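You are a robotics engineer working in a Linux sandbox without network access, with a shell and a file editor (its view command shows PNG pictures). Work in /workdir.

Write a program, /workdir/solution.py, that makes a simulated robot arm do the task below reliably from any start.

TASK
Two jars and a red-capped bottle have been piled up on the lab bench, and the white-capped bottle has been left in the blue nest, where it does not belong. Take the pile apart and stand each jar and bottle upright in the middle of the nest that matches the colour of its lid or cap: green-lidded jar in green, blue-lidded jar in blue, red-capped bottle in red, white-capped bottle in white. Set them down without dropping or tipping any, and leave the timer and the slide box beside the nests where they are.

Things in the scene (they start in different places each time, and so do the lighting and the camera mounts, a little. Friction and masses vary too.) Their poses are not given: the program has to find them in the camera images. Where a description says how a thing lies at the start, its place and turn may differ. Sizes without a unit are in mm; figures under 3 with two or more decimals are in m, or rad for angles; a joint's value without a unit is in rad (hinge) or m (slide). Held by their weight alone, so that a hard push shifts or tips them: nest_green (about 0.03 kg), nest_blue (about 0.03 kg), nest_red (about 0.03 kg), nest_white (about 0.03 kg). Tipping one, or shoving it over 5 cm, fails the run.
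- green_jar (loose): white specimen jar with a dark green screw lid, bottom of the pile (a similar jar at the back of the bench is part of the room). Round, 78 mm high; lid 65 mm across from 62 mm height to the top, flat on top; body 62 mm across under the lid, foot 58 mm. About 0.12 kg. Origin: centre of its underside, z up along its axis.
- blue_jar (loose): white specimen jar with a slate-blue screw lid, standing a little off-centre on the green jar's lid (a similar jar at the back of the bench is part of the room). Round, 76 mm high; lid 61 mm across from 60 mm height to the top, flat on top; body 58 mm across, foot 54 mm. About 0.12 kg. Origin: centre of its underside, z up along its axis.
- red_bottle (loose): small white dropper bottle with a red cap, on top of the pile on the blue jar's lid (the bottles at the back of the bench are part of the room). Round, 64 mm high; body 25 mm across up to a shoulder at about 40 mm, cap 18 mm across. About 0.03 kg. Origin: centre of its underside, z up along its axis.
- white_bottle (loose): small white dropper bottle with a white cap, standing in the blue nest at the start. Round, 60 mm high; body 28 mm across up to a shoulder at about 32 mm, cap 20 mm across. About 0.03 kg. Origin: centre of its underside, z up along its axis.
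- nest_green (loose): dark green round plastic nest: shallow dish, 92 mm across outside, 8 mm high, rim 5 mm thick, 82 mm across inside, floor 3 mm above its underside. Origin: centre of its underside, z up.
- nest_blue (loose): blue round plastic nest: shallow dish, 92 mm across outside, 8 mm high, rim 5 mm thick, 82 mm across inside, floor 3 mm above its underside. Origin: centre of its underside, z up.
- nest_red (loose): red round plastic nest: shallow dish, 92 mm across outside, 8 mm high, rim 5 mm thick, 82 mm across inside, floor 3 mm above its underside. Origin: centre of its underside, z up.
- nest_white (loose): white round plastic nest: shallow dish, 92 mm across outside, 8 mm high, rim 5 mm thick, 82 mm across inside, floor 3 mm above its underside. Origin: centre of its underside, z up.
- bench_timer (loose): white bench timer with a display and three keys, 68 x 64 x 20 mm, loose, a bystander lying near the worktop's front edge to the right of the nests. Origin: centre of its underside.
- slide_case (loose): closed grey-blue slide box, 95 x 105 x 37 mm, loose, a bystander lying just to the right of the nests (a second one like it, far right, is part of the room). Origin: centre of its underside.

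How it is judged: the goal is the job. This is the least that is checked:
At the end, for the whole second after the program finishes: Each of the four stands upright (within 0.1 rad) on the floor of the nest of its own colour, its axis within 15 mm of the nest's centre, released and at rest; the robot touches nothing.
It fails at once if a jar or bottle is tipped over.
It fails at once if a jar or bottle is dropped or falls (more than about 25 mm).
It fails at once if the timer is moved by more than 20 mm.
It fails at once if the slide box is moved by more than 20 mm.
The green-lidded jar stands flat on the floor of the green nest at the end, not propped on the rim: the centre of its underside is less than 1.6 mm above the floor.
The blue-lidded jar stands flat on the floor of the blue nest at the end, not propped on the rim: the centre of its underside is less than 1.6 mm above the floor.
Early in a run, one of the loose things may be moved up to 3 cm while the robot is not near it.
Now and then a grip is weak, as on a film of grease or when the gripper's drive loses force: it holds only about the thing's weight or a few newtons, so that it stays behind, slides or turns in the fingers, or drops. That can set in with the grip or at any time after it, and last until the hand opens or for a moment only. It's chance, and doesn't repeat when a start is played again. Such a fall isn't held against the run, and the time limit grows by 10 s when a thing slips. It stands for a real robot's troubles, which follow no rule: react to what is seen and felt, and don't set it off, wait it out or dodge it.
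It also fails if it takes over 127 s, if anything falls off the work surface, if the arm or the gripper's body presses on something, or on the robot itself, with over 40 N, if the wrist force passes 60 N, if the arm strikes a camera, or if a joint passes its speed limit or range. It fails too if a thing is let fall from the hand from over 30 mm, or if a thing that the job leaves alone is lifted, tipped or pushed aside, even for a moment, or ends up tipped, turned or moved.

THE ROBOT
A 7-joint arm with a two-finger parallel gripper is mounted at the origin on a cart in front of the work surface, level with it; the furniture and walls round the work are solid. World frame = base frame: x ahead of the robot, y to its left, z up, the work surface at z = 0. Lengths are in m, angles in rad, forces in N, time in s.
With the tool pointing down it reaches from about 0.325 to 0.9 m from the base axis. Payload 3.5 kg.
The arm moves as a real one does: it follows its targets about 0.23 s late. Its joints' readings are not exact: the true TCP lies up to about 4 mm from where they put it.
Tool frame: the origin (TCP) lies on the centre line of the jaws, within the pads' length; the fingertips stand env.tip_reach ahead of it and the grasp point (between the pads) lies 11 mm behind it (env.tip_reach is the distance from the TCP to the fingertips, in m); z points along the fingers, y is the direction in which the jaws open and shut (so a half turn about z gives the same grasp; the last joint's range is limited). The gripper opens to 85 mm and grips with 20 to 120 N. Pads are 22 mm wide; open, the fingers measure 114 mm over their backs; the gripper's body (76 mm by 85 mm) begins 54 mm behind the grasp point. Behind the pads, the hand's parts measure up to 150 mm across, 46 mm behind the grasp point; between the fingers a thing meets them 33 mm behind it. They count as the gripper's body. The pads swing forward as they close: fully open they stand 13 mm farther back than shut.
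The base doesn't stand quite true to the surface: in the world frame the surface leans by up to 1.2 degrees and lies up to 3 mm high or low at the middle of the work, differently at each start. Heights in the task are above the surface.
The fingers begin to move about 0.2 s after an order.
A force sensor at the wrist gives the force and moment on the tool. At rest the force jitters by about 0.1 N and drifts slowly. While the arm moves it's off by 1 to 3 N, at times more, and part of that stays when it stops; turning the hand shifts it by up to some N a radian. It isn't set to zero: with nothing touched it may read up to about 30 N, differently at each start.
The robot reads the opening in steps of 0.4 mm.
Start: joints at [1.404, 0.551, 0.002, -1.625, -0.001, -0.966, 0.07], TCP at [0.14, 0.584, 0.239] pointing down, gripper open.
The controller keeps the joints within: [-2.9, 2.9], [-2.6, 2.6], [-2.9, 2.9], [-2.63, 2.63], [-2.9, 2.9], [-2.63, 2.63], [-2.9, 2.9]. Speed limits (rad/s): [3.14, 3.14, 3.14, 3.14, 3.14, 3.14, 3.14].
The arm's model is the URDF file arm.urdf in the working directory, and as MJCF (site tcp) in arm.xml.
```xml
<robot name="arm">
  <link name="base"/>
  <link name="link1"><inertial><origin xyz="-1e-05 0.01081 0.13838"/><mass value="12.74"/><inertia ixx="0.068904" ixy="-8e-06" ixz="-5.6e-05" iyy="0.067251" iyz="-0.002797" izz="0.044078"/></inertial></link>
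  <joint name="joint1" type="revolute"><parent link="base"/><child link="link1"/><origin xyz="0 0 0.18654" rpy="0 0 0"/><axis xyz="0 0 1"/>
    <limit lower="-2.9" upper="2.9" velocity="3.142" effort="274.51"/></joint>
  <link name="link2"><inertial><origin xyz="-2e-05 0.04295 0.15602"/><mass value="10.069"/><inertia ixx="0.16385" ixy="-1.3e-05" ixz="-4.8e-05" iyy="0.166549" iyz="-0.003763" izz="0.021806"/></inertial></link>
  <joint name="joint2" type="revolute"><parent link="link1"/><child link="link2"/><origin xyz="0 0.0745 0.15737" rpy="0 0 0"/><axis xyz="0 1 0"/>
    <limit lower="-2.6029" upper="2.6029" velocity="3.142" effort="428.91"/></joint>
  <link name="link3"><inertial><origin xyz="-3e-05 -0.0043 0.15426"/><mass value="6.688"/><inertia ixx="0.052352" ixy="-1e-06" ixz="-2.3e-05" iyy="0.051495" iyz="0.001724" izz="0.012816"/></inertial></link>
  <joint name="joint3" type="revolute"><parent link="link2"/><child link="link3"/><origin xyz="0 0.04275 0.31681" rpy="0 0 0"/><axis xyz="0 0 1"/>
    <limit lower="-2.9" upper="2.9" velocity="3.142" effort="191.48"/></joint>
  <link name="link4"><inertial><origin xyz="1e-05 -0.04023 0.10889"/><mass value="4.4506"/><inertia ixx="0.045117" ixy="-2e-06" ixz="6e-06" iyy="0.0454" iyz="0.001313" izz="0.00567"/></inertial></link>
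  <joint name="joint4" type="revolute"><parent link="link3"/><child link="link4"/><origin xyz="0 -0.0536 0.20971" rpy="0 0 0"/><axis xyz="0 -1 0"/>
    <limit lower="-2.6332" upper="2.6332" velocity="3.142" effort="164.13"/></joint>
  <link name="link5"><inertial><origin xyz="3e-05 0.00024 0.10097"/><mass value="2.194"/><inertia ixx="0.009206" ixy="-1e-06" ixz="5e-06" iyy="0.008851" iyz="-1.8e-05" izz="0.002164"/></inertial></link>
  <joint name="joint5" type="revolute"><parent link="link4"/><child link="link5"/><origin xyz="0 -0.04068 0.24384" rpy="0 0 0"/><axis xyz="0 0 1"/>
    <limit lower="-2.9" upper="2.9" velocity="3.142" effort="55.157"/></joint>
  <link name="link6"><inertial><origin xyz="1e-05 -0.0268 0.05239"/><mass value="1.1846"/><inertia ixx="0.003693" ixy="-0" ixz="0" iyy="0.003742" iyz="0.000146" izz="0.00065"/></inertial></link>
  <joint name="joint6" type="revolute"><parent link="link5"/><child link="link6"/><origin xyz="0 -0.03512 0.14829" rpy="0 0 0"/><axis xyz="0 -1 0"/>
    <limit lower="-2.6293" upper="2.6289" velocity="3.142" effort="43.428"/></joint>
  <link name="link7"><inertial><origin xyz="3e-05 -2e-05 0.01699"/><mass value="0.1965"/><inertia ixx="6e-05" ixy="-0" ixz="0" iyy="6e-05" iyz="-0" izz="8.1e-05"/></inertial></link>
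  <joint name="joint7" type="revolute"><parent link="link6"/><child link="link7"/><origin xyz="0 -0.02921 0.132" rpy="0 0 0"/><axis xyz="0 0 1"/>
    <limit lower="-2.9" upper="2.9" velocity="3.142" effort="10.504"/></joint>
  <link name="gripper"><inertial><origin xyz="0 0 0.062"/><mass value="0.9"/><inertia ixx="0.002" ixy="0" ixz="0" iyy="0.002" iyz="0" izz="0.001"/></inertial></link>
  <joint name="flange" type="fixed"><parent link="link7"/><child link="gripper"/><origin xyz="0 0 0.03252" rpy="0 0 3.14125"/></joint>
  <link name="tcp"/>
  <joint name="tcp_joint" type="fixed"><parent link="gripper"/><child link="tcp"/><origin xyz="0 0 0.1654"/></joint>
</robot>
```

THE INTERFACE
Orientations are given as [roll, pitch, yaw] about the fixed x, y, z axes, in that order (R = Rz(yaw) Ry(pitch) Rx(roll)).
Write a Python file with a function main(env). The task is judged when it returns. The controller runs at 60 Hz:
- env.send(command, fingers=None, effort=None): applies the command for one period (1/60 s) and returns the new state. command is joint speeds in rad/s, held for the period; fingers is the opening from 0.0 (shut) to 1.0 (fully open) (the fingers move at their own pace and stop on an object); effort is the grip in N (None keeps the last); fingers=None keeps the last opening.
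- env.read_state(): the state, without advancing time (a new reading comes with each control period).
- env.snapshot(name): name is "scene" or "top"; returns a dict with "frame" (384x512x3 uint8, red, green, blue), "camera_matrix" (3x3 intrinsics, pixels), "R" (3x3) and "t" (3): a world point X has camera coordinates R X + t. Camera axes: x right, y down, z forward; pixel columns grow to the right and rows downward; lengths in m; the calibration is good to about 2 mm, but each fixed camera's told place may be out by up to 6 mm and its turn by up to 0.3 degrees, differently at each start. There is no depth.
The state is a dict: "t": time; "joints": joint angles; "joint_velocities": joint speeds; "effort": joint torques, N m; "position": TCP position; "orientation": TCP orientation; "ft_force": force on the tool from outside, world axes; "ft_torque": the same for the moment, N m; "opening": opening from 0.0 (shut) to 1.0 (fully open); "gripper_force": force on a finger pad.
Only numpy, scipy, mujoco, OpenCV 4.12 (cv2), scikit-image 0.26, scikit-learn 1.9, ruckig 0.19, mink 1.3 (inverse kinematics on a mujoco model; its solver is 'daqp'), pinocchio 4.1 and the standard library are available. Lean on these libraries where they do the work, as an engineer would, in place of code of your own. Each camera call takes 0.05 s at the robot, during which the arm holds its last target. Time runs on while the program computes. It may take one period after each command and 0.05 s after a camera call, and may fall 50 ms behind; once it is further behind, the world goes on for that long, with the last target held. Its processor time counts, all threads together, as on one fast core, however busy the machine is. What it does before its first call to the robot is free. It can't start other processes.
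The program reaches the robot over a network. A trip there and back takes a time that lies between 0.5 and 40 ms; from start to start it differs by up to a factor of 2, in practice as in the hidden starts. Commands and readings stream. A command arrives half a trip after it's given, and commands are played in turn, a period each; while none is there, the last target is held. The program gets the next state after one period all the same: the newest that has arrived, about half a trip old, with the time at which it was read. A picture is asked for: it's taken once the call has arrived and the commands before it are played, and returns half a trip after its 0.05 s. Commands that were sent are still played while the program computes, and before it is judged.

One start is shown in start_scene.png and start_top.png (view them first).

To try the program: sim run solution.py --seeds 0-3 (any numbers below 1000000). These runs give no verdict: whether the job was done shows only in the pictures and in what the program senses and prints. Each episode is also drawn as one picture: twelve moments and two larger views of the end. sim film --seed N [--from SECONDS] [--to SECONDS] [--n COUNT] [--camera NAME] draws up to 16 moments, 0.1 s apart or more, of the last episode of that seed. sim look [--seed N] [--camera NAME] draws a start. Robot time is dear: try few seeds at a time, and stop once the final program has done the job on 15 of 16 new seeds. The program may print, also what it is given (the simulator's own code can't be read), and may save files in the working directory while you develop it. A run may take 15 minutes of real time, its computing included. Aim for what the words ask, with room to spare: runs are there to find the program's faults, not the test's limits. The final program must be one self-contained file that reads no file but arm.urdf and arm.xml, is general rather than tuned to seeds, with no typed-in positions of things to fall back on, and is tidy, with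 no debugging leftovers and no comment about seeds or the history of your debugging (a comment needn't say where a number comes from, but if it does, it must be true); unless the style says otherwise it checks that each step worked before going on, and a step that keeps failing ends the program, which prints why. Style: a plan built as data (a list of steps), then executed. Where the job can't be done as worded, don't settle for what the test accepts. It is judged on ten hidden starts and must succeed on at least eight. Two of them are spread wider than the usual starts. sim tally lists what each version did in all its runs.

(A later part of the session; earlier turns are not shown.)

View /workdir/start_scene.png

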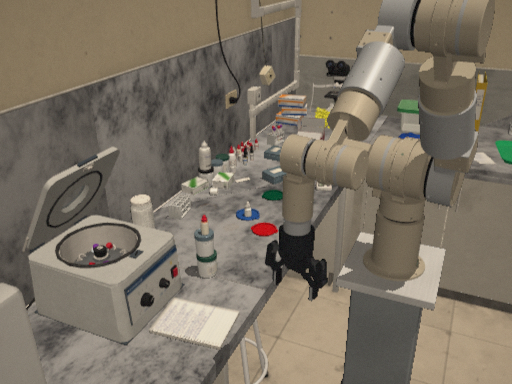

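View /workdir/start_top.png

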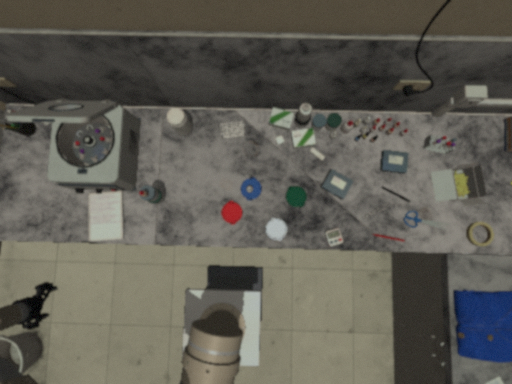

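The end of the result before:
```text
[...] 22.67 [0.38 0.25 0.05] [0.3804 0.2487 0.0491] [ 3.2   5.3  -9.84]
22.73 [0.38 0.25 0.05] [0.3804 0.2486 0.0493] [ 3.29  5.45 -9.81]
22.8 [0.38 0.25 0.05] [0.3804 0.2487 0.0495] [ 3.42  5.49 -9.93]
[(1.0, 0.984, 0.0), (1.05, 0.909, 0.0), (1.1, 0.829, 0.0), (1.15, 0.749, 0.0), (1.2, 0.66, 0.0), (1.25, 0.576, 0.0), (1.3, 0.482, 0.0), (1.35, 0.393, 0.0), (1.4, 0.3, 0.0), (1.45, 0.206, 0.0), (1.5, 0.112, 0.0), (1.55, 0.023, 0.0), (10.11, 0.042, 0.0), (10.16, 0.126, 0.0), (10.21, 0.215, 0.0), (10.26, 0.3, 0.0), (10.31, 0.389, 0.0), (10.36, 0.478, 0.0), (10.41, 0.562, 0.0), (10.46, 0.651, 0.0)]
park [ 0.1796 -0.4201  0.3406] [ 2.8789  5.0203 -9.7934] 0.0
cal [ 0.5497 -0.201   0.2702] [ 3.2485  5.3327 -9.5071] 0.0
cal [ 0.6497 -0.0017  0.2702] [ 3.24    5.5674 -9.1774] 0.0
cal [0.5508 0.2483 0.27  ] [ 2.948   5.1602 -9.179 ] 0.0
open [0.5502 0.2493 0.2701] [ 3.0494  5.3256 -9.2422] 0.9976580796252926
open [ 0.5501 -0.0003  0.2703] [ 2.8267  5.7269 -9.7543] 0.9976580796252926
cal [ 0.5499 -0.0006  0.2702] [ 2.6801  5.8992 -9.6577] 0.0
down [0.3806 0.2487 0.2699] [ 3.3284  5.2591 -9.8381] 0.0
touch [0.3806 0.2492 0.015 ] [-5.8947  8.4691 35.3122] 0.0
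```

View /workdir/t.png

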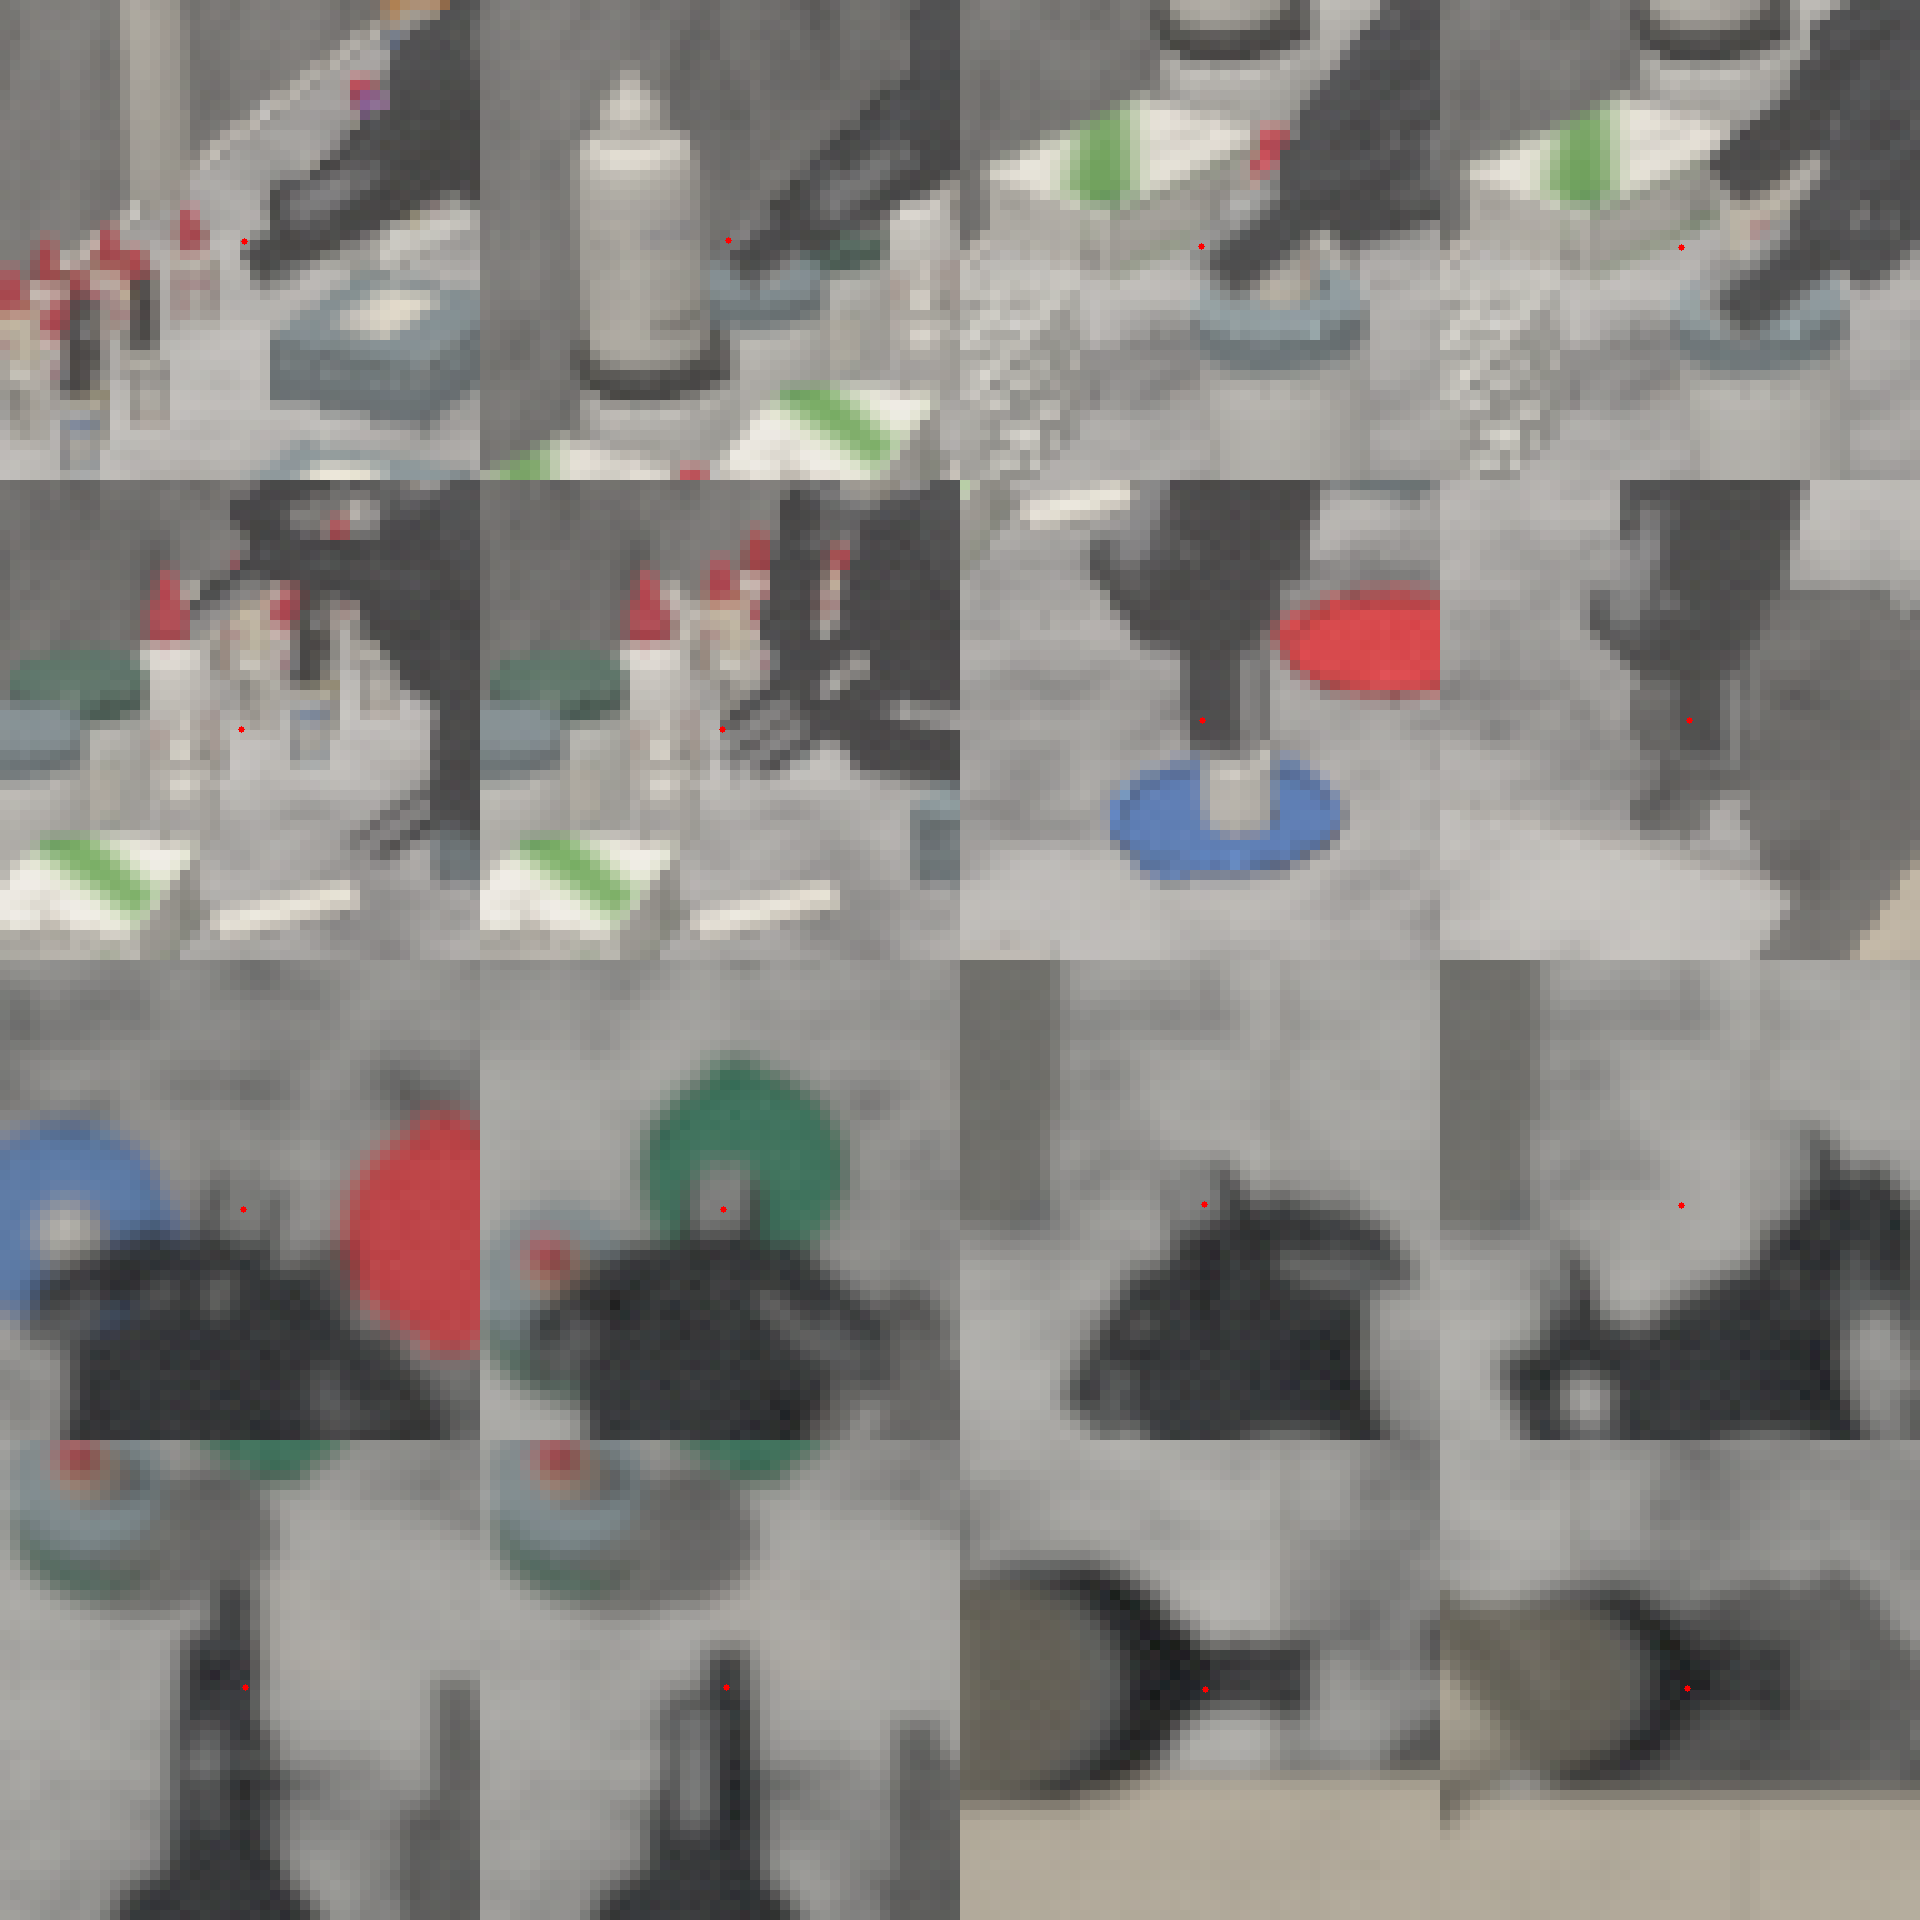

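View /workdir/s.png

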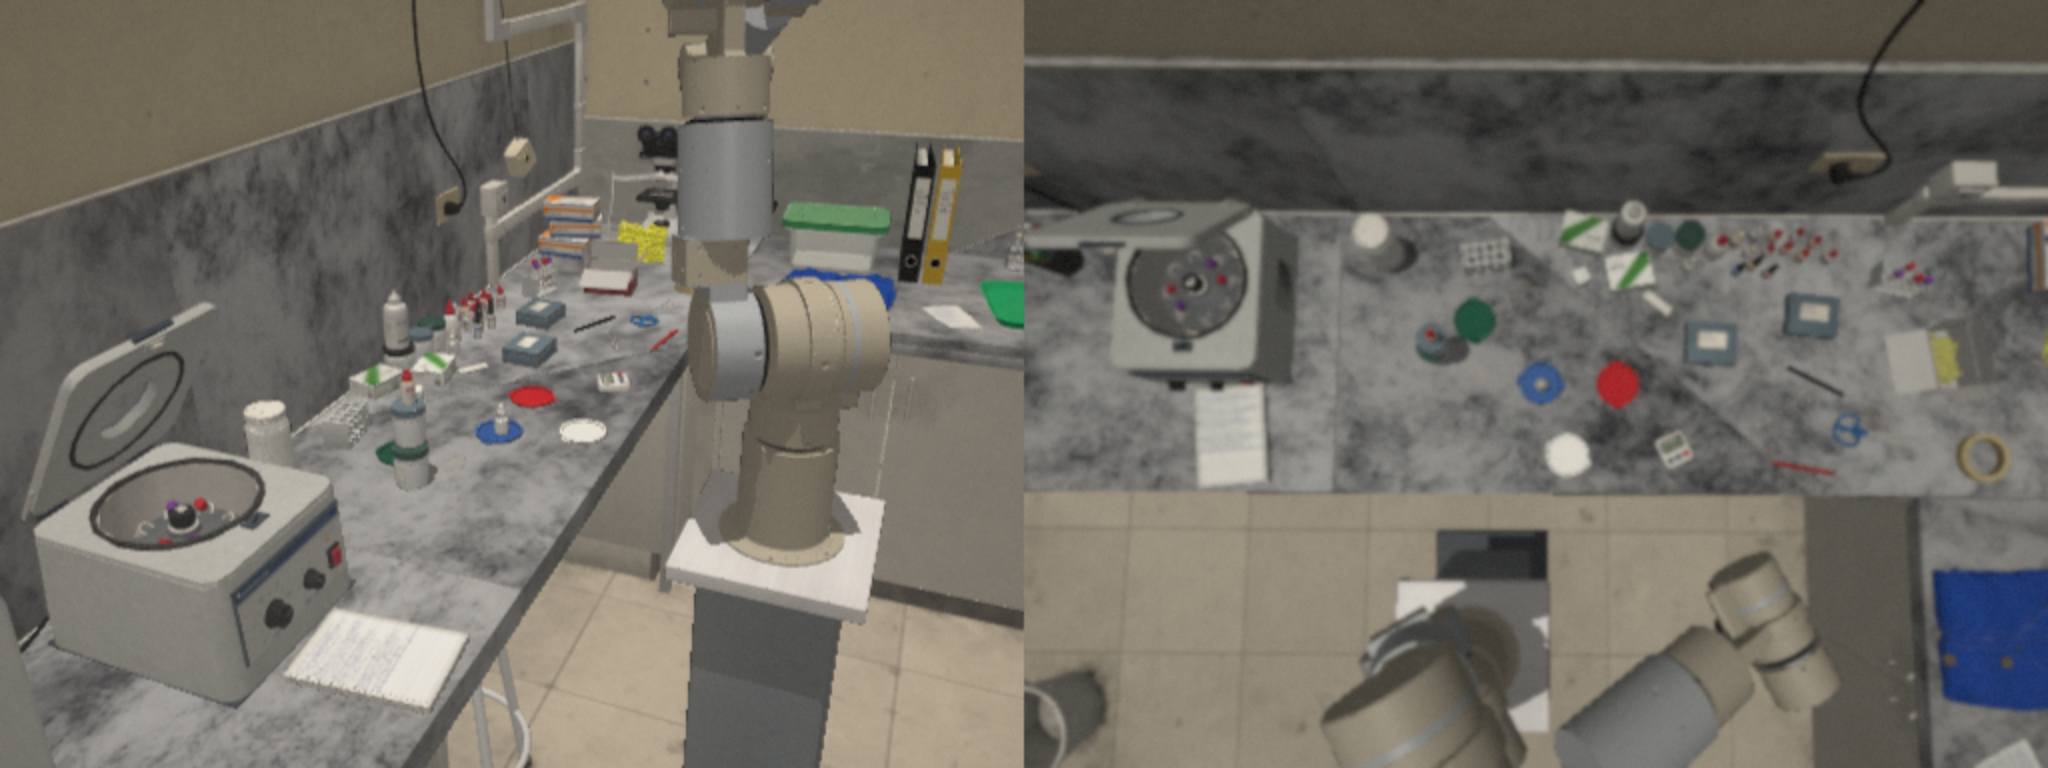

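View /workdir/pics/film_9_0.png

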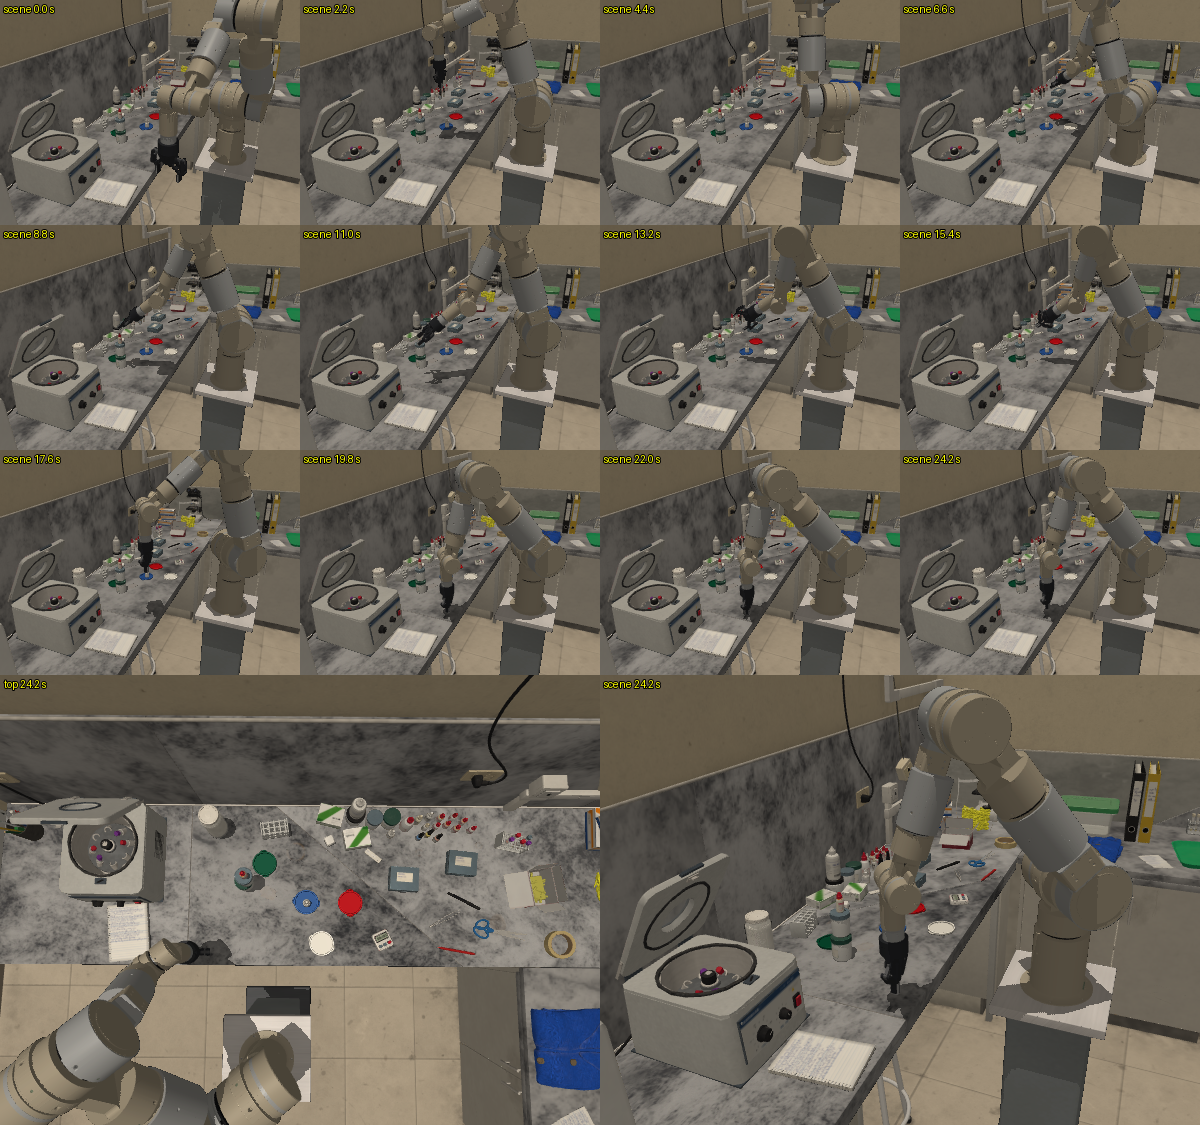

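```bash
cd /workdir; mkdir -p dev; cat > dev/a_head.py <<'E'
"""Take the pile apart and stand each jar and bottle in the nest of its colour.

Both cameras are first calibrated against the robot's own fingertips. Things are
found by matching their known shapes in both pictures. The job is a list of
steps (see build_plan), each of which checks its own result.
"""
from dataclasses import dataclass, replace

import cv2
import mink
import mujoco
import numpy as np
import ruckig
from scipy.optimize import least_squares
from scipy.spatial.transform import Rotation

cv2.setNumThreads(1)

DT = 1 / 60
UP = np.array([0.0, 0.0, 1.0])
MAX_OPENING = 0.085


class StepFailed(Exception):
    """A step did not have the result that it checks for."""


def unit(v):
    return v / np.linalg.norm(v, axis=-1, keepdims=True)


def heading(angle):
    return np.array([np.cos(angle), np.sin(angle), 0.0])


def tool_frame(fingers, jaws):
    """The tool's rotation with z along `fingers` and y as near to `jaws` as can be."""
    z = unit(fingers)
    x = unit(np.cross(jaws, z))
    return np.column_stack([x, np.cross(z, x), z])

E
cat > dev/b_arm.py <<'E'

# ---------------------------------------------------------------------- arm

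class Arm:
    """Joint and straight-line moves, sent as joint speeds."""

    def __init__(self, env):
        model = mujoco.MjModel.from_xml_path("arm.xml")
        self.config = mink.Configuration(model)
        self.reach = mink.FrameTask("tcp", "site", position_cost=1.0, orientation_cost=0.3)
        elbow_up = mink.PostureTask(model, cost=[0, 0, 0.004, 0, 0, 0, 0])
        elbow_up.set_target(np.zeros(7))
        self.tasks = [self.reach, elbow_up]
        self.limits = [mink.ConfigurationLimit(model, min_distance_from_limits=0.04)]
        self.env = env
        self.state = env.read_state()
        self.target = np.array(self.state["joints"])

    def pose(self, joints=None):
        """Position and rotation of the TCP at these joints, by default the target's."""
        self.config.update(self.target if joints is None else joints)
        frame = self.config.get_transform_frame_to_world("tcp", "site")
        return frame.translation().copy(), frame.rotation().as_matrix()

    def solve(self, position, rotation, start, rounds):
        self.config.update(start)
        self.reach.set_target(mink.SE3.from_rotation_and_translation(
            mink.SO3.from_matrix(rotation), np.asarray(position, float)))
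        for _ in range(rounds):
            change = mink.solve_ik(self.config, self.tasks, 1.0, "daqp", 1e-5, limits=self.limits)
            self.config.integrate_inplace(change / max(1.0, np.abs(change).max() / 0.3), 1.0)
            if np.abs(change).max() < 1e-4:
                break
        return self.config.q.copy()

    def joints_for(self, position, rotation):
        """Elbow-up joints for a pose, or None if it is out of reach."""
        azimuth = np.arctan2(position[1], position[0])
        start = np.array([azimuth, 0.4, 0.0, -1.8, 0.0, -0.9, 0.0])
        twist = self.pose(start)[1].T @ rotation
        start[6] = np.clip(np.arctan2(twist[1, 0] - twist[0, 1], twist[0, 0] + twist[1, 1]), -2.8, 2.8)
        joints = self.solve(position, rotation, start, 30)
        p, r = self.pose(joints)
        return joints if np.linalg.norm(p - position) < 1e-3 and np.abs(r - rotation).max() < 0.01 else None

    def nearest_grasp(self, position, rotation):
        """Of a tool rotation and its half turn about z, the one that the wrist is nearer to."""
        options = [(r, self.joints_for(position, r)) for r in (rotation, rotation * [-1, -1, 1])]
        options = [(r, q) for r, q in options if q is not None]
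        if not options:
            raise StepFailed(f"{np.round(position, 3)} is out of reach")
        return min(options, key=lambda o: abs(o[1][6] - self.target[6]) + abs(o[1][6]))

    def send(self, joints, **hand):
        self.state = self.env.send((joints - self.target) / DT, **hand)
        self.target = joints

    def wait(self, seconds):
        for _ in range(round(seconds / DT)):
            self.send(self.target)

    def settle(self, tolerance=0.0015):
        """Wait for the lagging arm to reach its target."""
        goal = self.pose()[0]
        for _ in range(60):
            self.send(self.target)
            if (np.linalg.norm(self.state["position"] - goal) < tolerance
                    and np.abs(self.state["joints"] - self.target).max() < 4 * tolerance):
                break

    @staticmethod
    def profile(speed, acceleration):
        """A jerk-limited run from 0 to 1, one value for each control period."""
        order, run = ruckig.InputParameter(1), ruckig.Trajectory(1)
        order.current_position, order.target_position = [0.0], [1.0]
        order.max_velocity, order.max_acceleration = [speed], [acceleration]
        order.max_jerk = [10 * acceleration]
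        ruckig.Ruckig(1).calculate(order, run)
        times = np.minimum(np.arange(1, run.duration / DT + 1) * DT, run.duration)
        return [run.at_time(t)[0][0] for t in times]

    def swing(self, position, rotation):
        """Joint-space move, for use above everything on the bench."""
        start, (_, goal) = self.target, self.nearest_grasp(position, rotation)
        span = max(np.abs((goal - start) * [1, 1, 1, 1, 0.8, 0.8, 0.7]).max(), 1e-3)
        for u in self.profile(1.5 / span, 3.5 / span):
            self.send(start + u * (goal - start))

    def line(self, position, rotation=None, speed=0.35, acceleration=1.2, stop=None):
        """Straight move of the TCP. Returns True if `stop` ended it early."""
        p0, r0 = self.pose()
        turn = np.zeros(3) if rotation is None else Rotation.from_matrix(rotation @ r0.T).as_rotvec()
        span = max(np.linalg.norm(position - p0), 0.15 * np.linalg.norm(turn), 1e-4)
        for u in self.profile(speed / span, acceleration / span):
            r = Rotation.from_rotvec(u * turn).as_matrix() @ r0
            joints = self.solve(p0 + u * (position - p0), r, self.target, 1)
            if np.abs(joints - self.target).max() > 2.8 * DT:
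                raise StepFailed("a straight move would be too fast for the joints")
            self.send(joints)
            if stop and stop():
                return True
        return False

    def rise(self, height):
        position = self.pose()[0]
        if position[2] < height:
            self.line(np.array([*position[:2], height]), speed=0.5, acceleration=1.8)

    @property
    def opening(self):
        return self.state["opening"] * MAX_OPENING

    def order_fingers(self, width, effort=None):
        self.send(self.target, fingers=float(np.clip(width / MAX_OPENING, 0, 1)), effort=effort)

    def ramp_fingers(self, start, end, speed, effort=None):
        for width in np.linspace(start, end, max(2, round(abs(end - start) / speed / DT))):
            self.order_fingers(width, effort)

    def mean_reading(self, key, periods):
        values = []
        for _ in range(periods):
            self.send(self.target)
            values.append(self.state[key])
        return np.mean(values, axis=0)

E
cat > dev/collect.py <<'E'
import pickle, os
def main(env):
    arm=Arm(env); D={'cal':[]}
    C={n:env.snapshot(n) for n in('scene','top')}; C={n:-s['R'].T@s['t'] for n,s in C.items()}
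    arm.order_fingers(0,20); arm.rise(.28)
    for n,p,tilt in [('scene',(.42,.42,.28),0),('scene',(.33,.28,.28),0),('scene',(.40,.05,.28),0),('top',(.56,.24,.29),1.),('top',(.64,.02,.29),1.),('top',(.58,-.2,.29),1.)]:
        p=np.array(p); f=np.sin(tilt)*heading(np.arctan2(p[1],p[0]))-np.cos(tilt)*UP
        arm.swing(p,tool_frame(f,C[n]-p)); arm.settle(.002)
        q=arm.mean_reading('joints',3); s=[env.snapshot(n) for i in range(2)]; q2=arm.mean_reading('joints',4)
        D['cal'].append((n,arm.pose((q+q2)/2),s)); print(arm.state['t'],q.round(2),(arm.pose(q)[0]-arm.pose(q2)[0]).round(4))
    arm.swing(np.array([.19,-.37,.30]),tool_frame(-UP,heading(0))); arm.settle(.01)
    D['park']={c:[env.snapshot(c) for i in range(2)] for c in C}
    pickle.dump(D,open('data/k_%.3f.pkl'%C['top'][0],'wb')); print('k_%.3f'%C['top'][0])
E
cat dev/a_head.py dev/b_arm.py dev/collect.py > probe3.py; sim run probe3.py --seeds 0-7 | grep -v '^    [0-9]*\.[0-9]* .*zzz' | awk 'NR<12 || /seed|k_|peaks/'
```

```text
seed 0: ran (12.79 s)
  peaks (forces smoothed over 0.04 s; joint_speed as a share of its limit): {'wrist_N': 2.17, 'joint_speed': 0.68}
  printed:
    2.0417 [ 0.86  0.5  -0.   -1.59 -0.   -1.05  0.31] [-0.0009  0.0009  0.    ]
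    3.45 [ 0.8   0.24 -0.   -2.   -0.   -0.9   0.38] [0.0006 0.0008 0.0002]
    4.9 [ 0.23  0.19 -0.   -2.07 -0.   -0.88 -0.16] [0.0001 0.0012 0.0001]
    6.8083 [ 0.53  0.37 -0.   -2.38  0.18  0.61 -1.32] [-0.     -0.     -0.0006]
    8.1583 [ 0.15  0.4  -0.   -2.31  0.17  0.57 -1.49] [-0.0003  0.0013 -0.0002]
    9.55 [-0.21  0.37 -0.   -2.37  0.18  0.61 -1.67] [ 0.0005  0.0009 -0.    ]
    k_0.422
seed 1: ran (12.77 s)
  peaks (forces smoothed over 0.04 s; joint_speed as a share of its limit): {'wrist_N': 2.13, 'joint_speed': 0.68}
    k_0.445
seed 2: ran (12.77 s)
  peaks (forces smoothed over 0.04 s; joint_speed as a share of its limit): {'wrist_N': 2.17, 'joint_speed': 0.68}
    k_0.402
seed 3: ran (16.62 s)
  peaks (forces smoothed over 0.04 s; joint_speed as a share of its limit): {'wrist_N': 2.25, 'joint_speed': 0.68}
    k_0.393
seed 4: ran (16.62 s)
  peaks (forces smoothed over 0.04 s; joint_speed as a share of its limit): {'wrist_N': 2.19, 'joint_speed': 0.68}
    k_0.440
seed 5: ran (12.74 s)
  peaks (forces smoothed over 0.04 s; joint_speed as a share of its limit): {'wrist_N': 2.17, 'joint_speed': 0.68}
    k_0.398
seed 6: ran (16.62 s)
  peaks (forces smoothed over 0.04 s; joint_speed as a share of its limit): {'wrist_N': 2.14, 'joint_speed': 0.68}
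    k_0.426
seed 7: ran (12.8 s)
  peaks (forces smoothed over 0.04 s; joint_speed as a share of its limit): {'wrist_N': 2.18, 'joint_speed': 0.68}
    k_0.409
seed 0 drawn, picture: /workdir/pics/film_17_0.png
seed 1 drawn, picture: /workdir/pics/film_17_1.png
seed 2 drawn, picture: /workdir/pics/film_17_2.png
seed 3 drawn, picture: /workdir/pics/film_17_3.png
seed 4 drawn, picture: /workdir/pics/film_17_4.png
seed 5 drawn, picture: /workdir/pics/film_17_5.png
seed 6 drawn, picture: /workdir/pics/film_17_6.png
seed 7 drawn, picture: /workdir/pics/film_17_7.png
```

```bash
cd /workdir; cat > v3.py <<'E'
import pickle,cv2,numpy as np,glob
A=[]
for f in sorted(glob.glob('data/k_*')):
  D=pickle.load(open(f,'rb')); r=[]
  for c,(p,R),S in D['cal']:
    s=S[0]; u=s['camera_matrix']@(s['R']@p+s['t']); u=u[:2]/u[2]; i=np.round(u).astype(int)
    im=np.mean([x['frame'] for x in S],0)[i[1]-14:i[1]+14,i[0]-14:i[0]+14]
    im=cv2.resize((255*(im/255)**.7).astype(np.uint8),None,fx=8,fy=8,interpolation=cv2.INTER_NEAREST)
    cv2.circle(im,tuple(((u-i+14.5)*8).astype(int).tolist()),2,(255,0,0),-1); r.append(im)
  A.append(np.vstack(r))
cv2.imwrite('t.png',np.hstack(A)[...,::-1])
r=[]
for f in sorted(glob.glob('data/k_*'))[:4]:
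  D=pickle.load(open(f,'rb')); im=np.mean([x['frame'] for x in D['park']['scene']],0).astype(np.uint8)
  r.append(cv2.resize(im[175:295,170:320],None,fx=7,fy=7,interpolation=cv2.INTER_CUBIC))
cv2.imwrite('s.png',np.vstack([np.hstack(r[:2]),np.hstack(r[2:])])[...,::-1])
E
python3 v3.py
```

View /workdir/t.png

View /workdir/s.png

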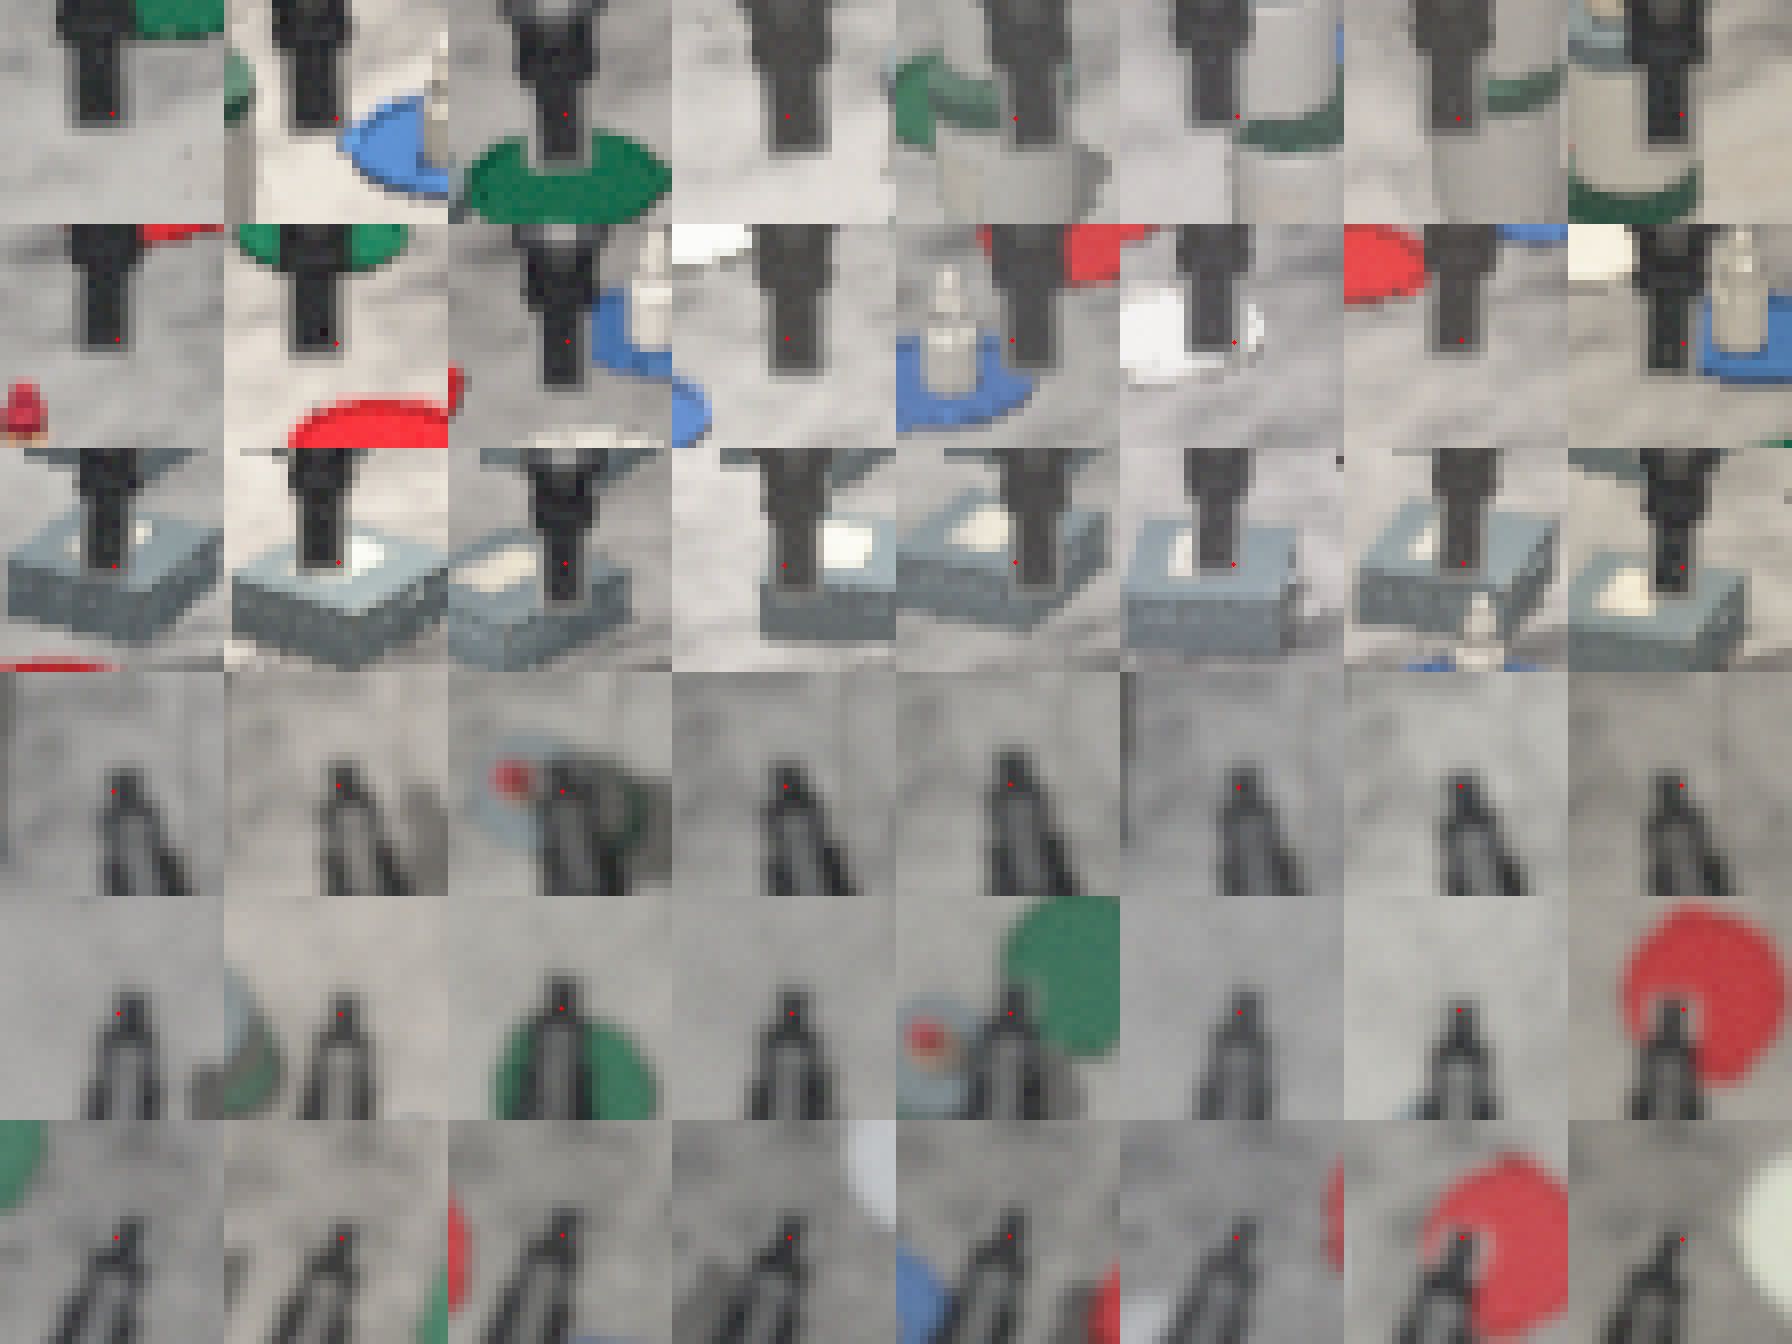

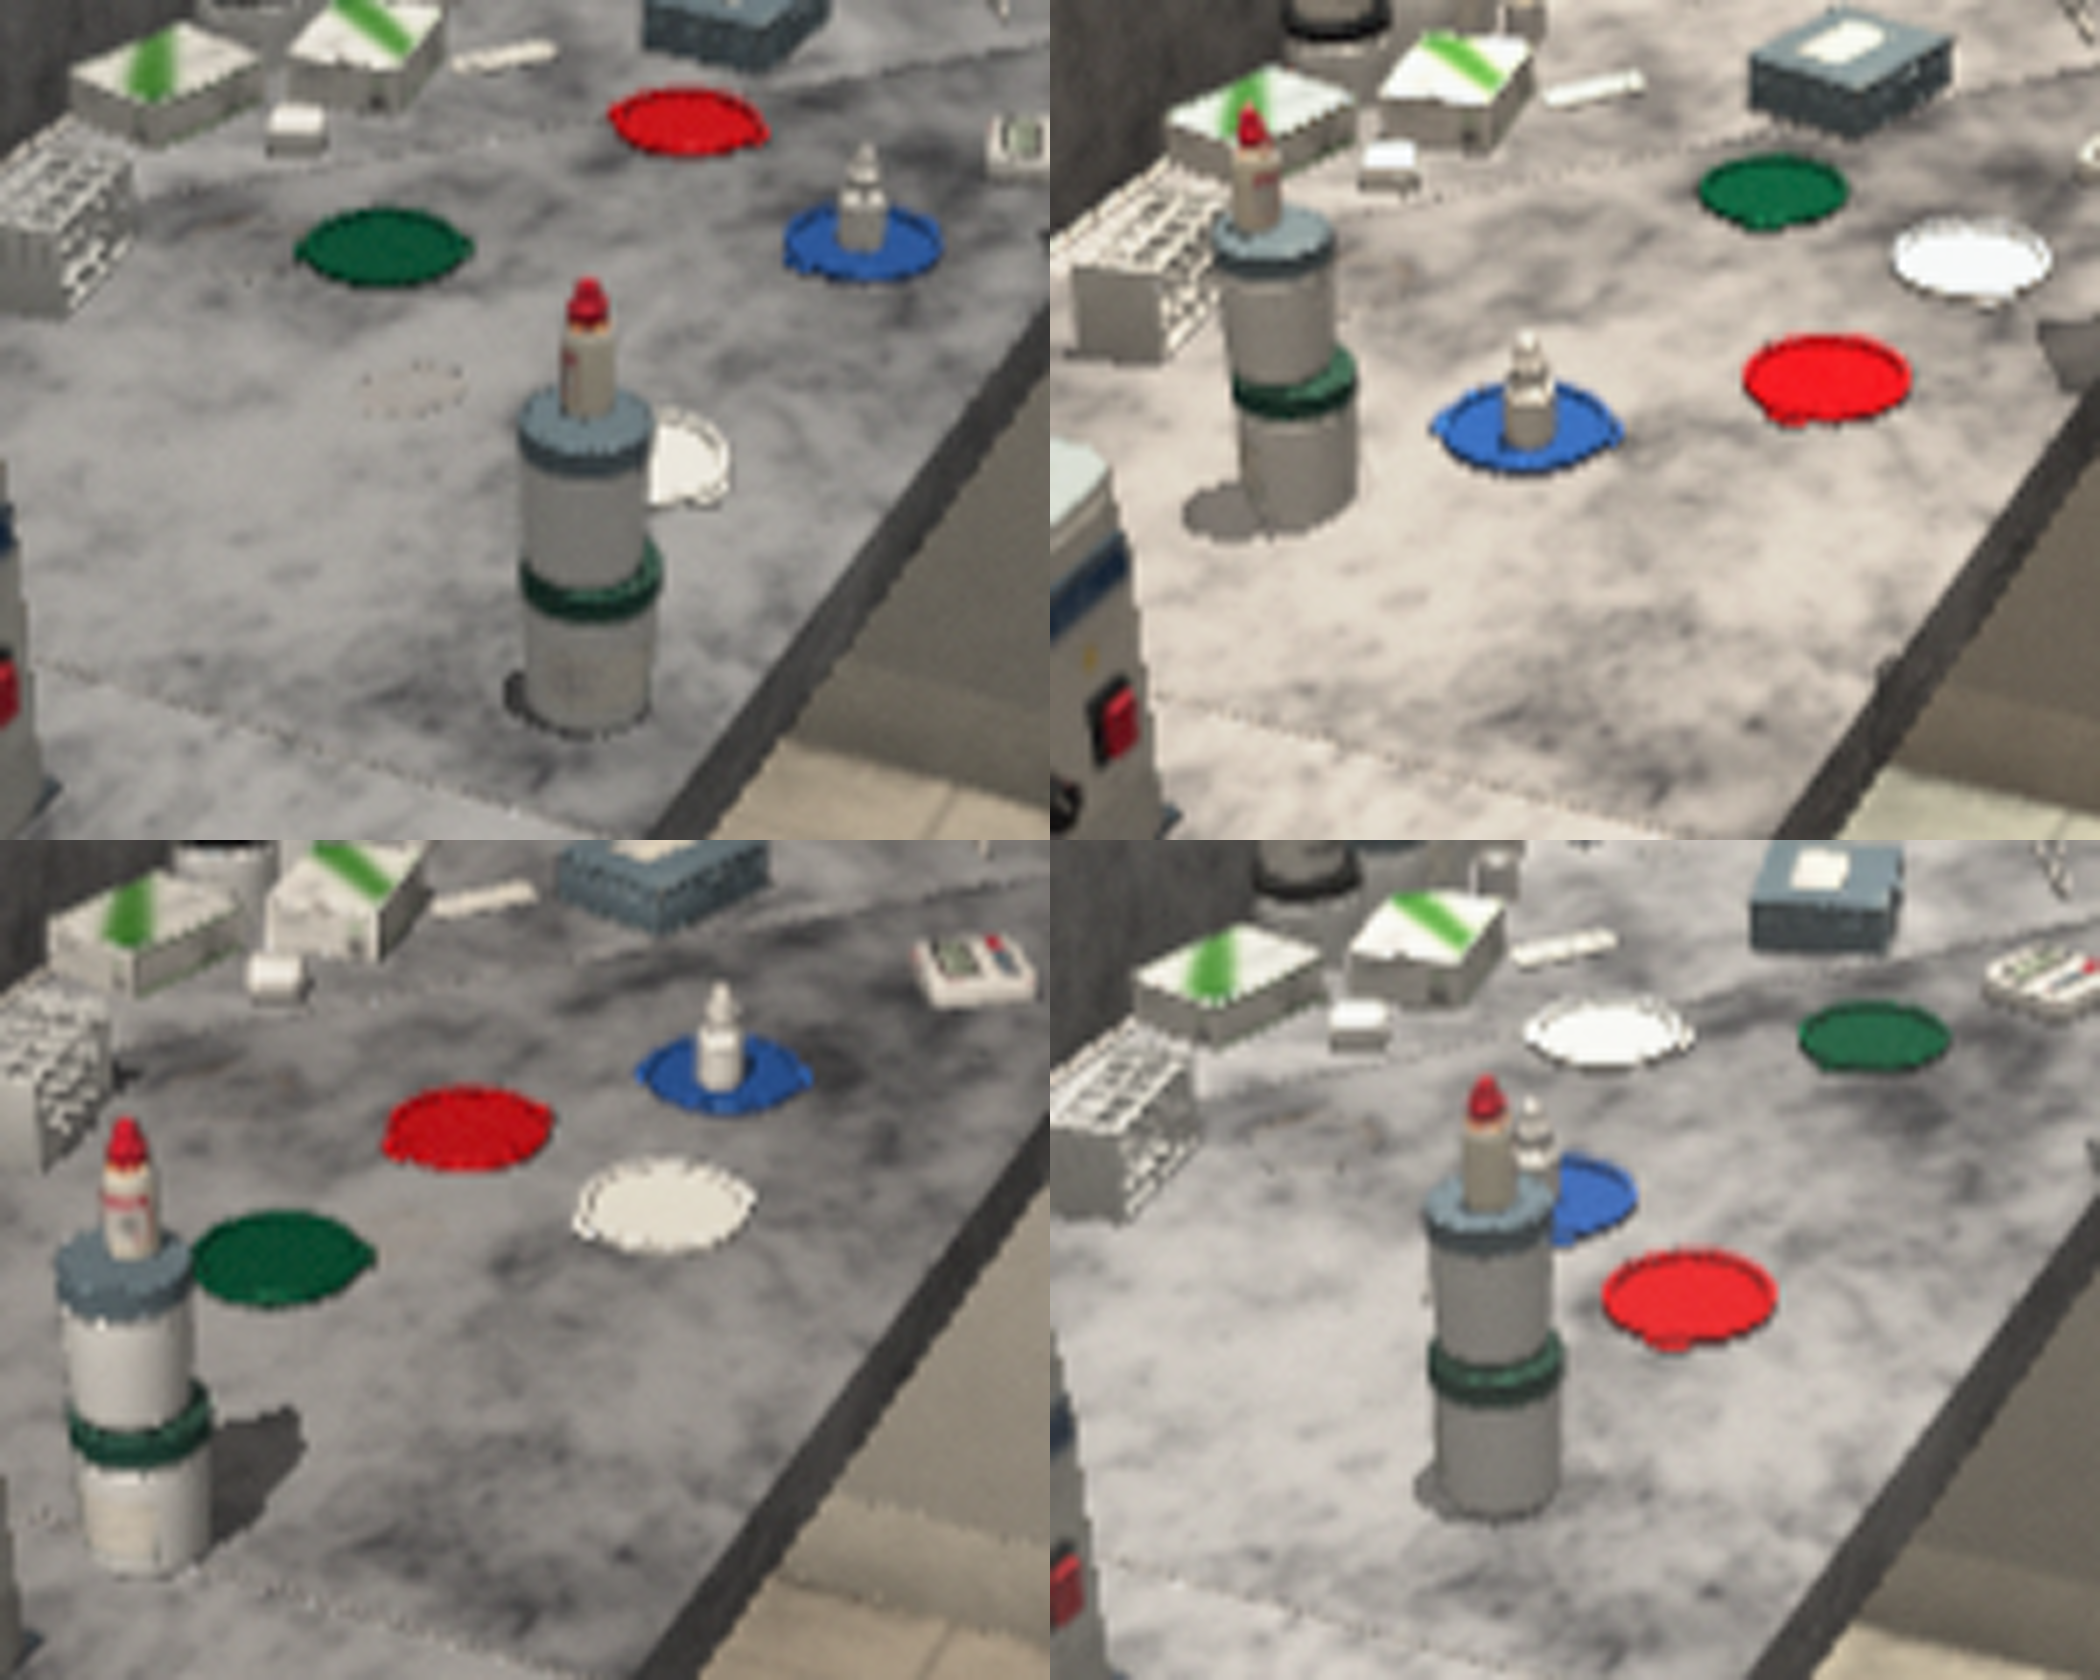

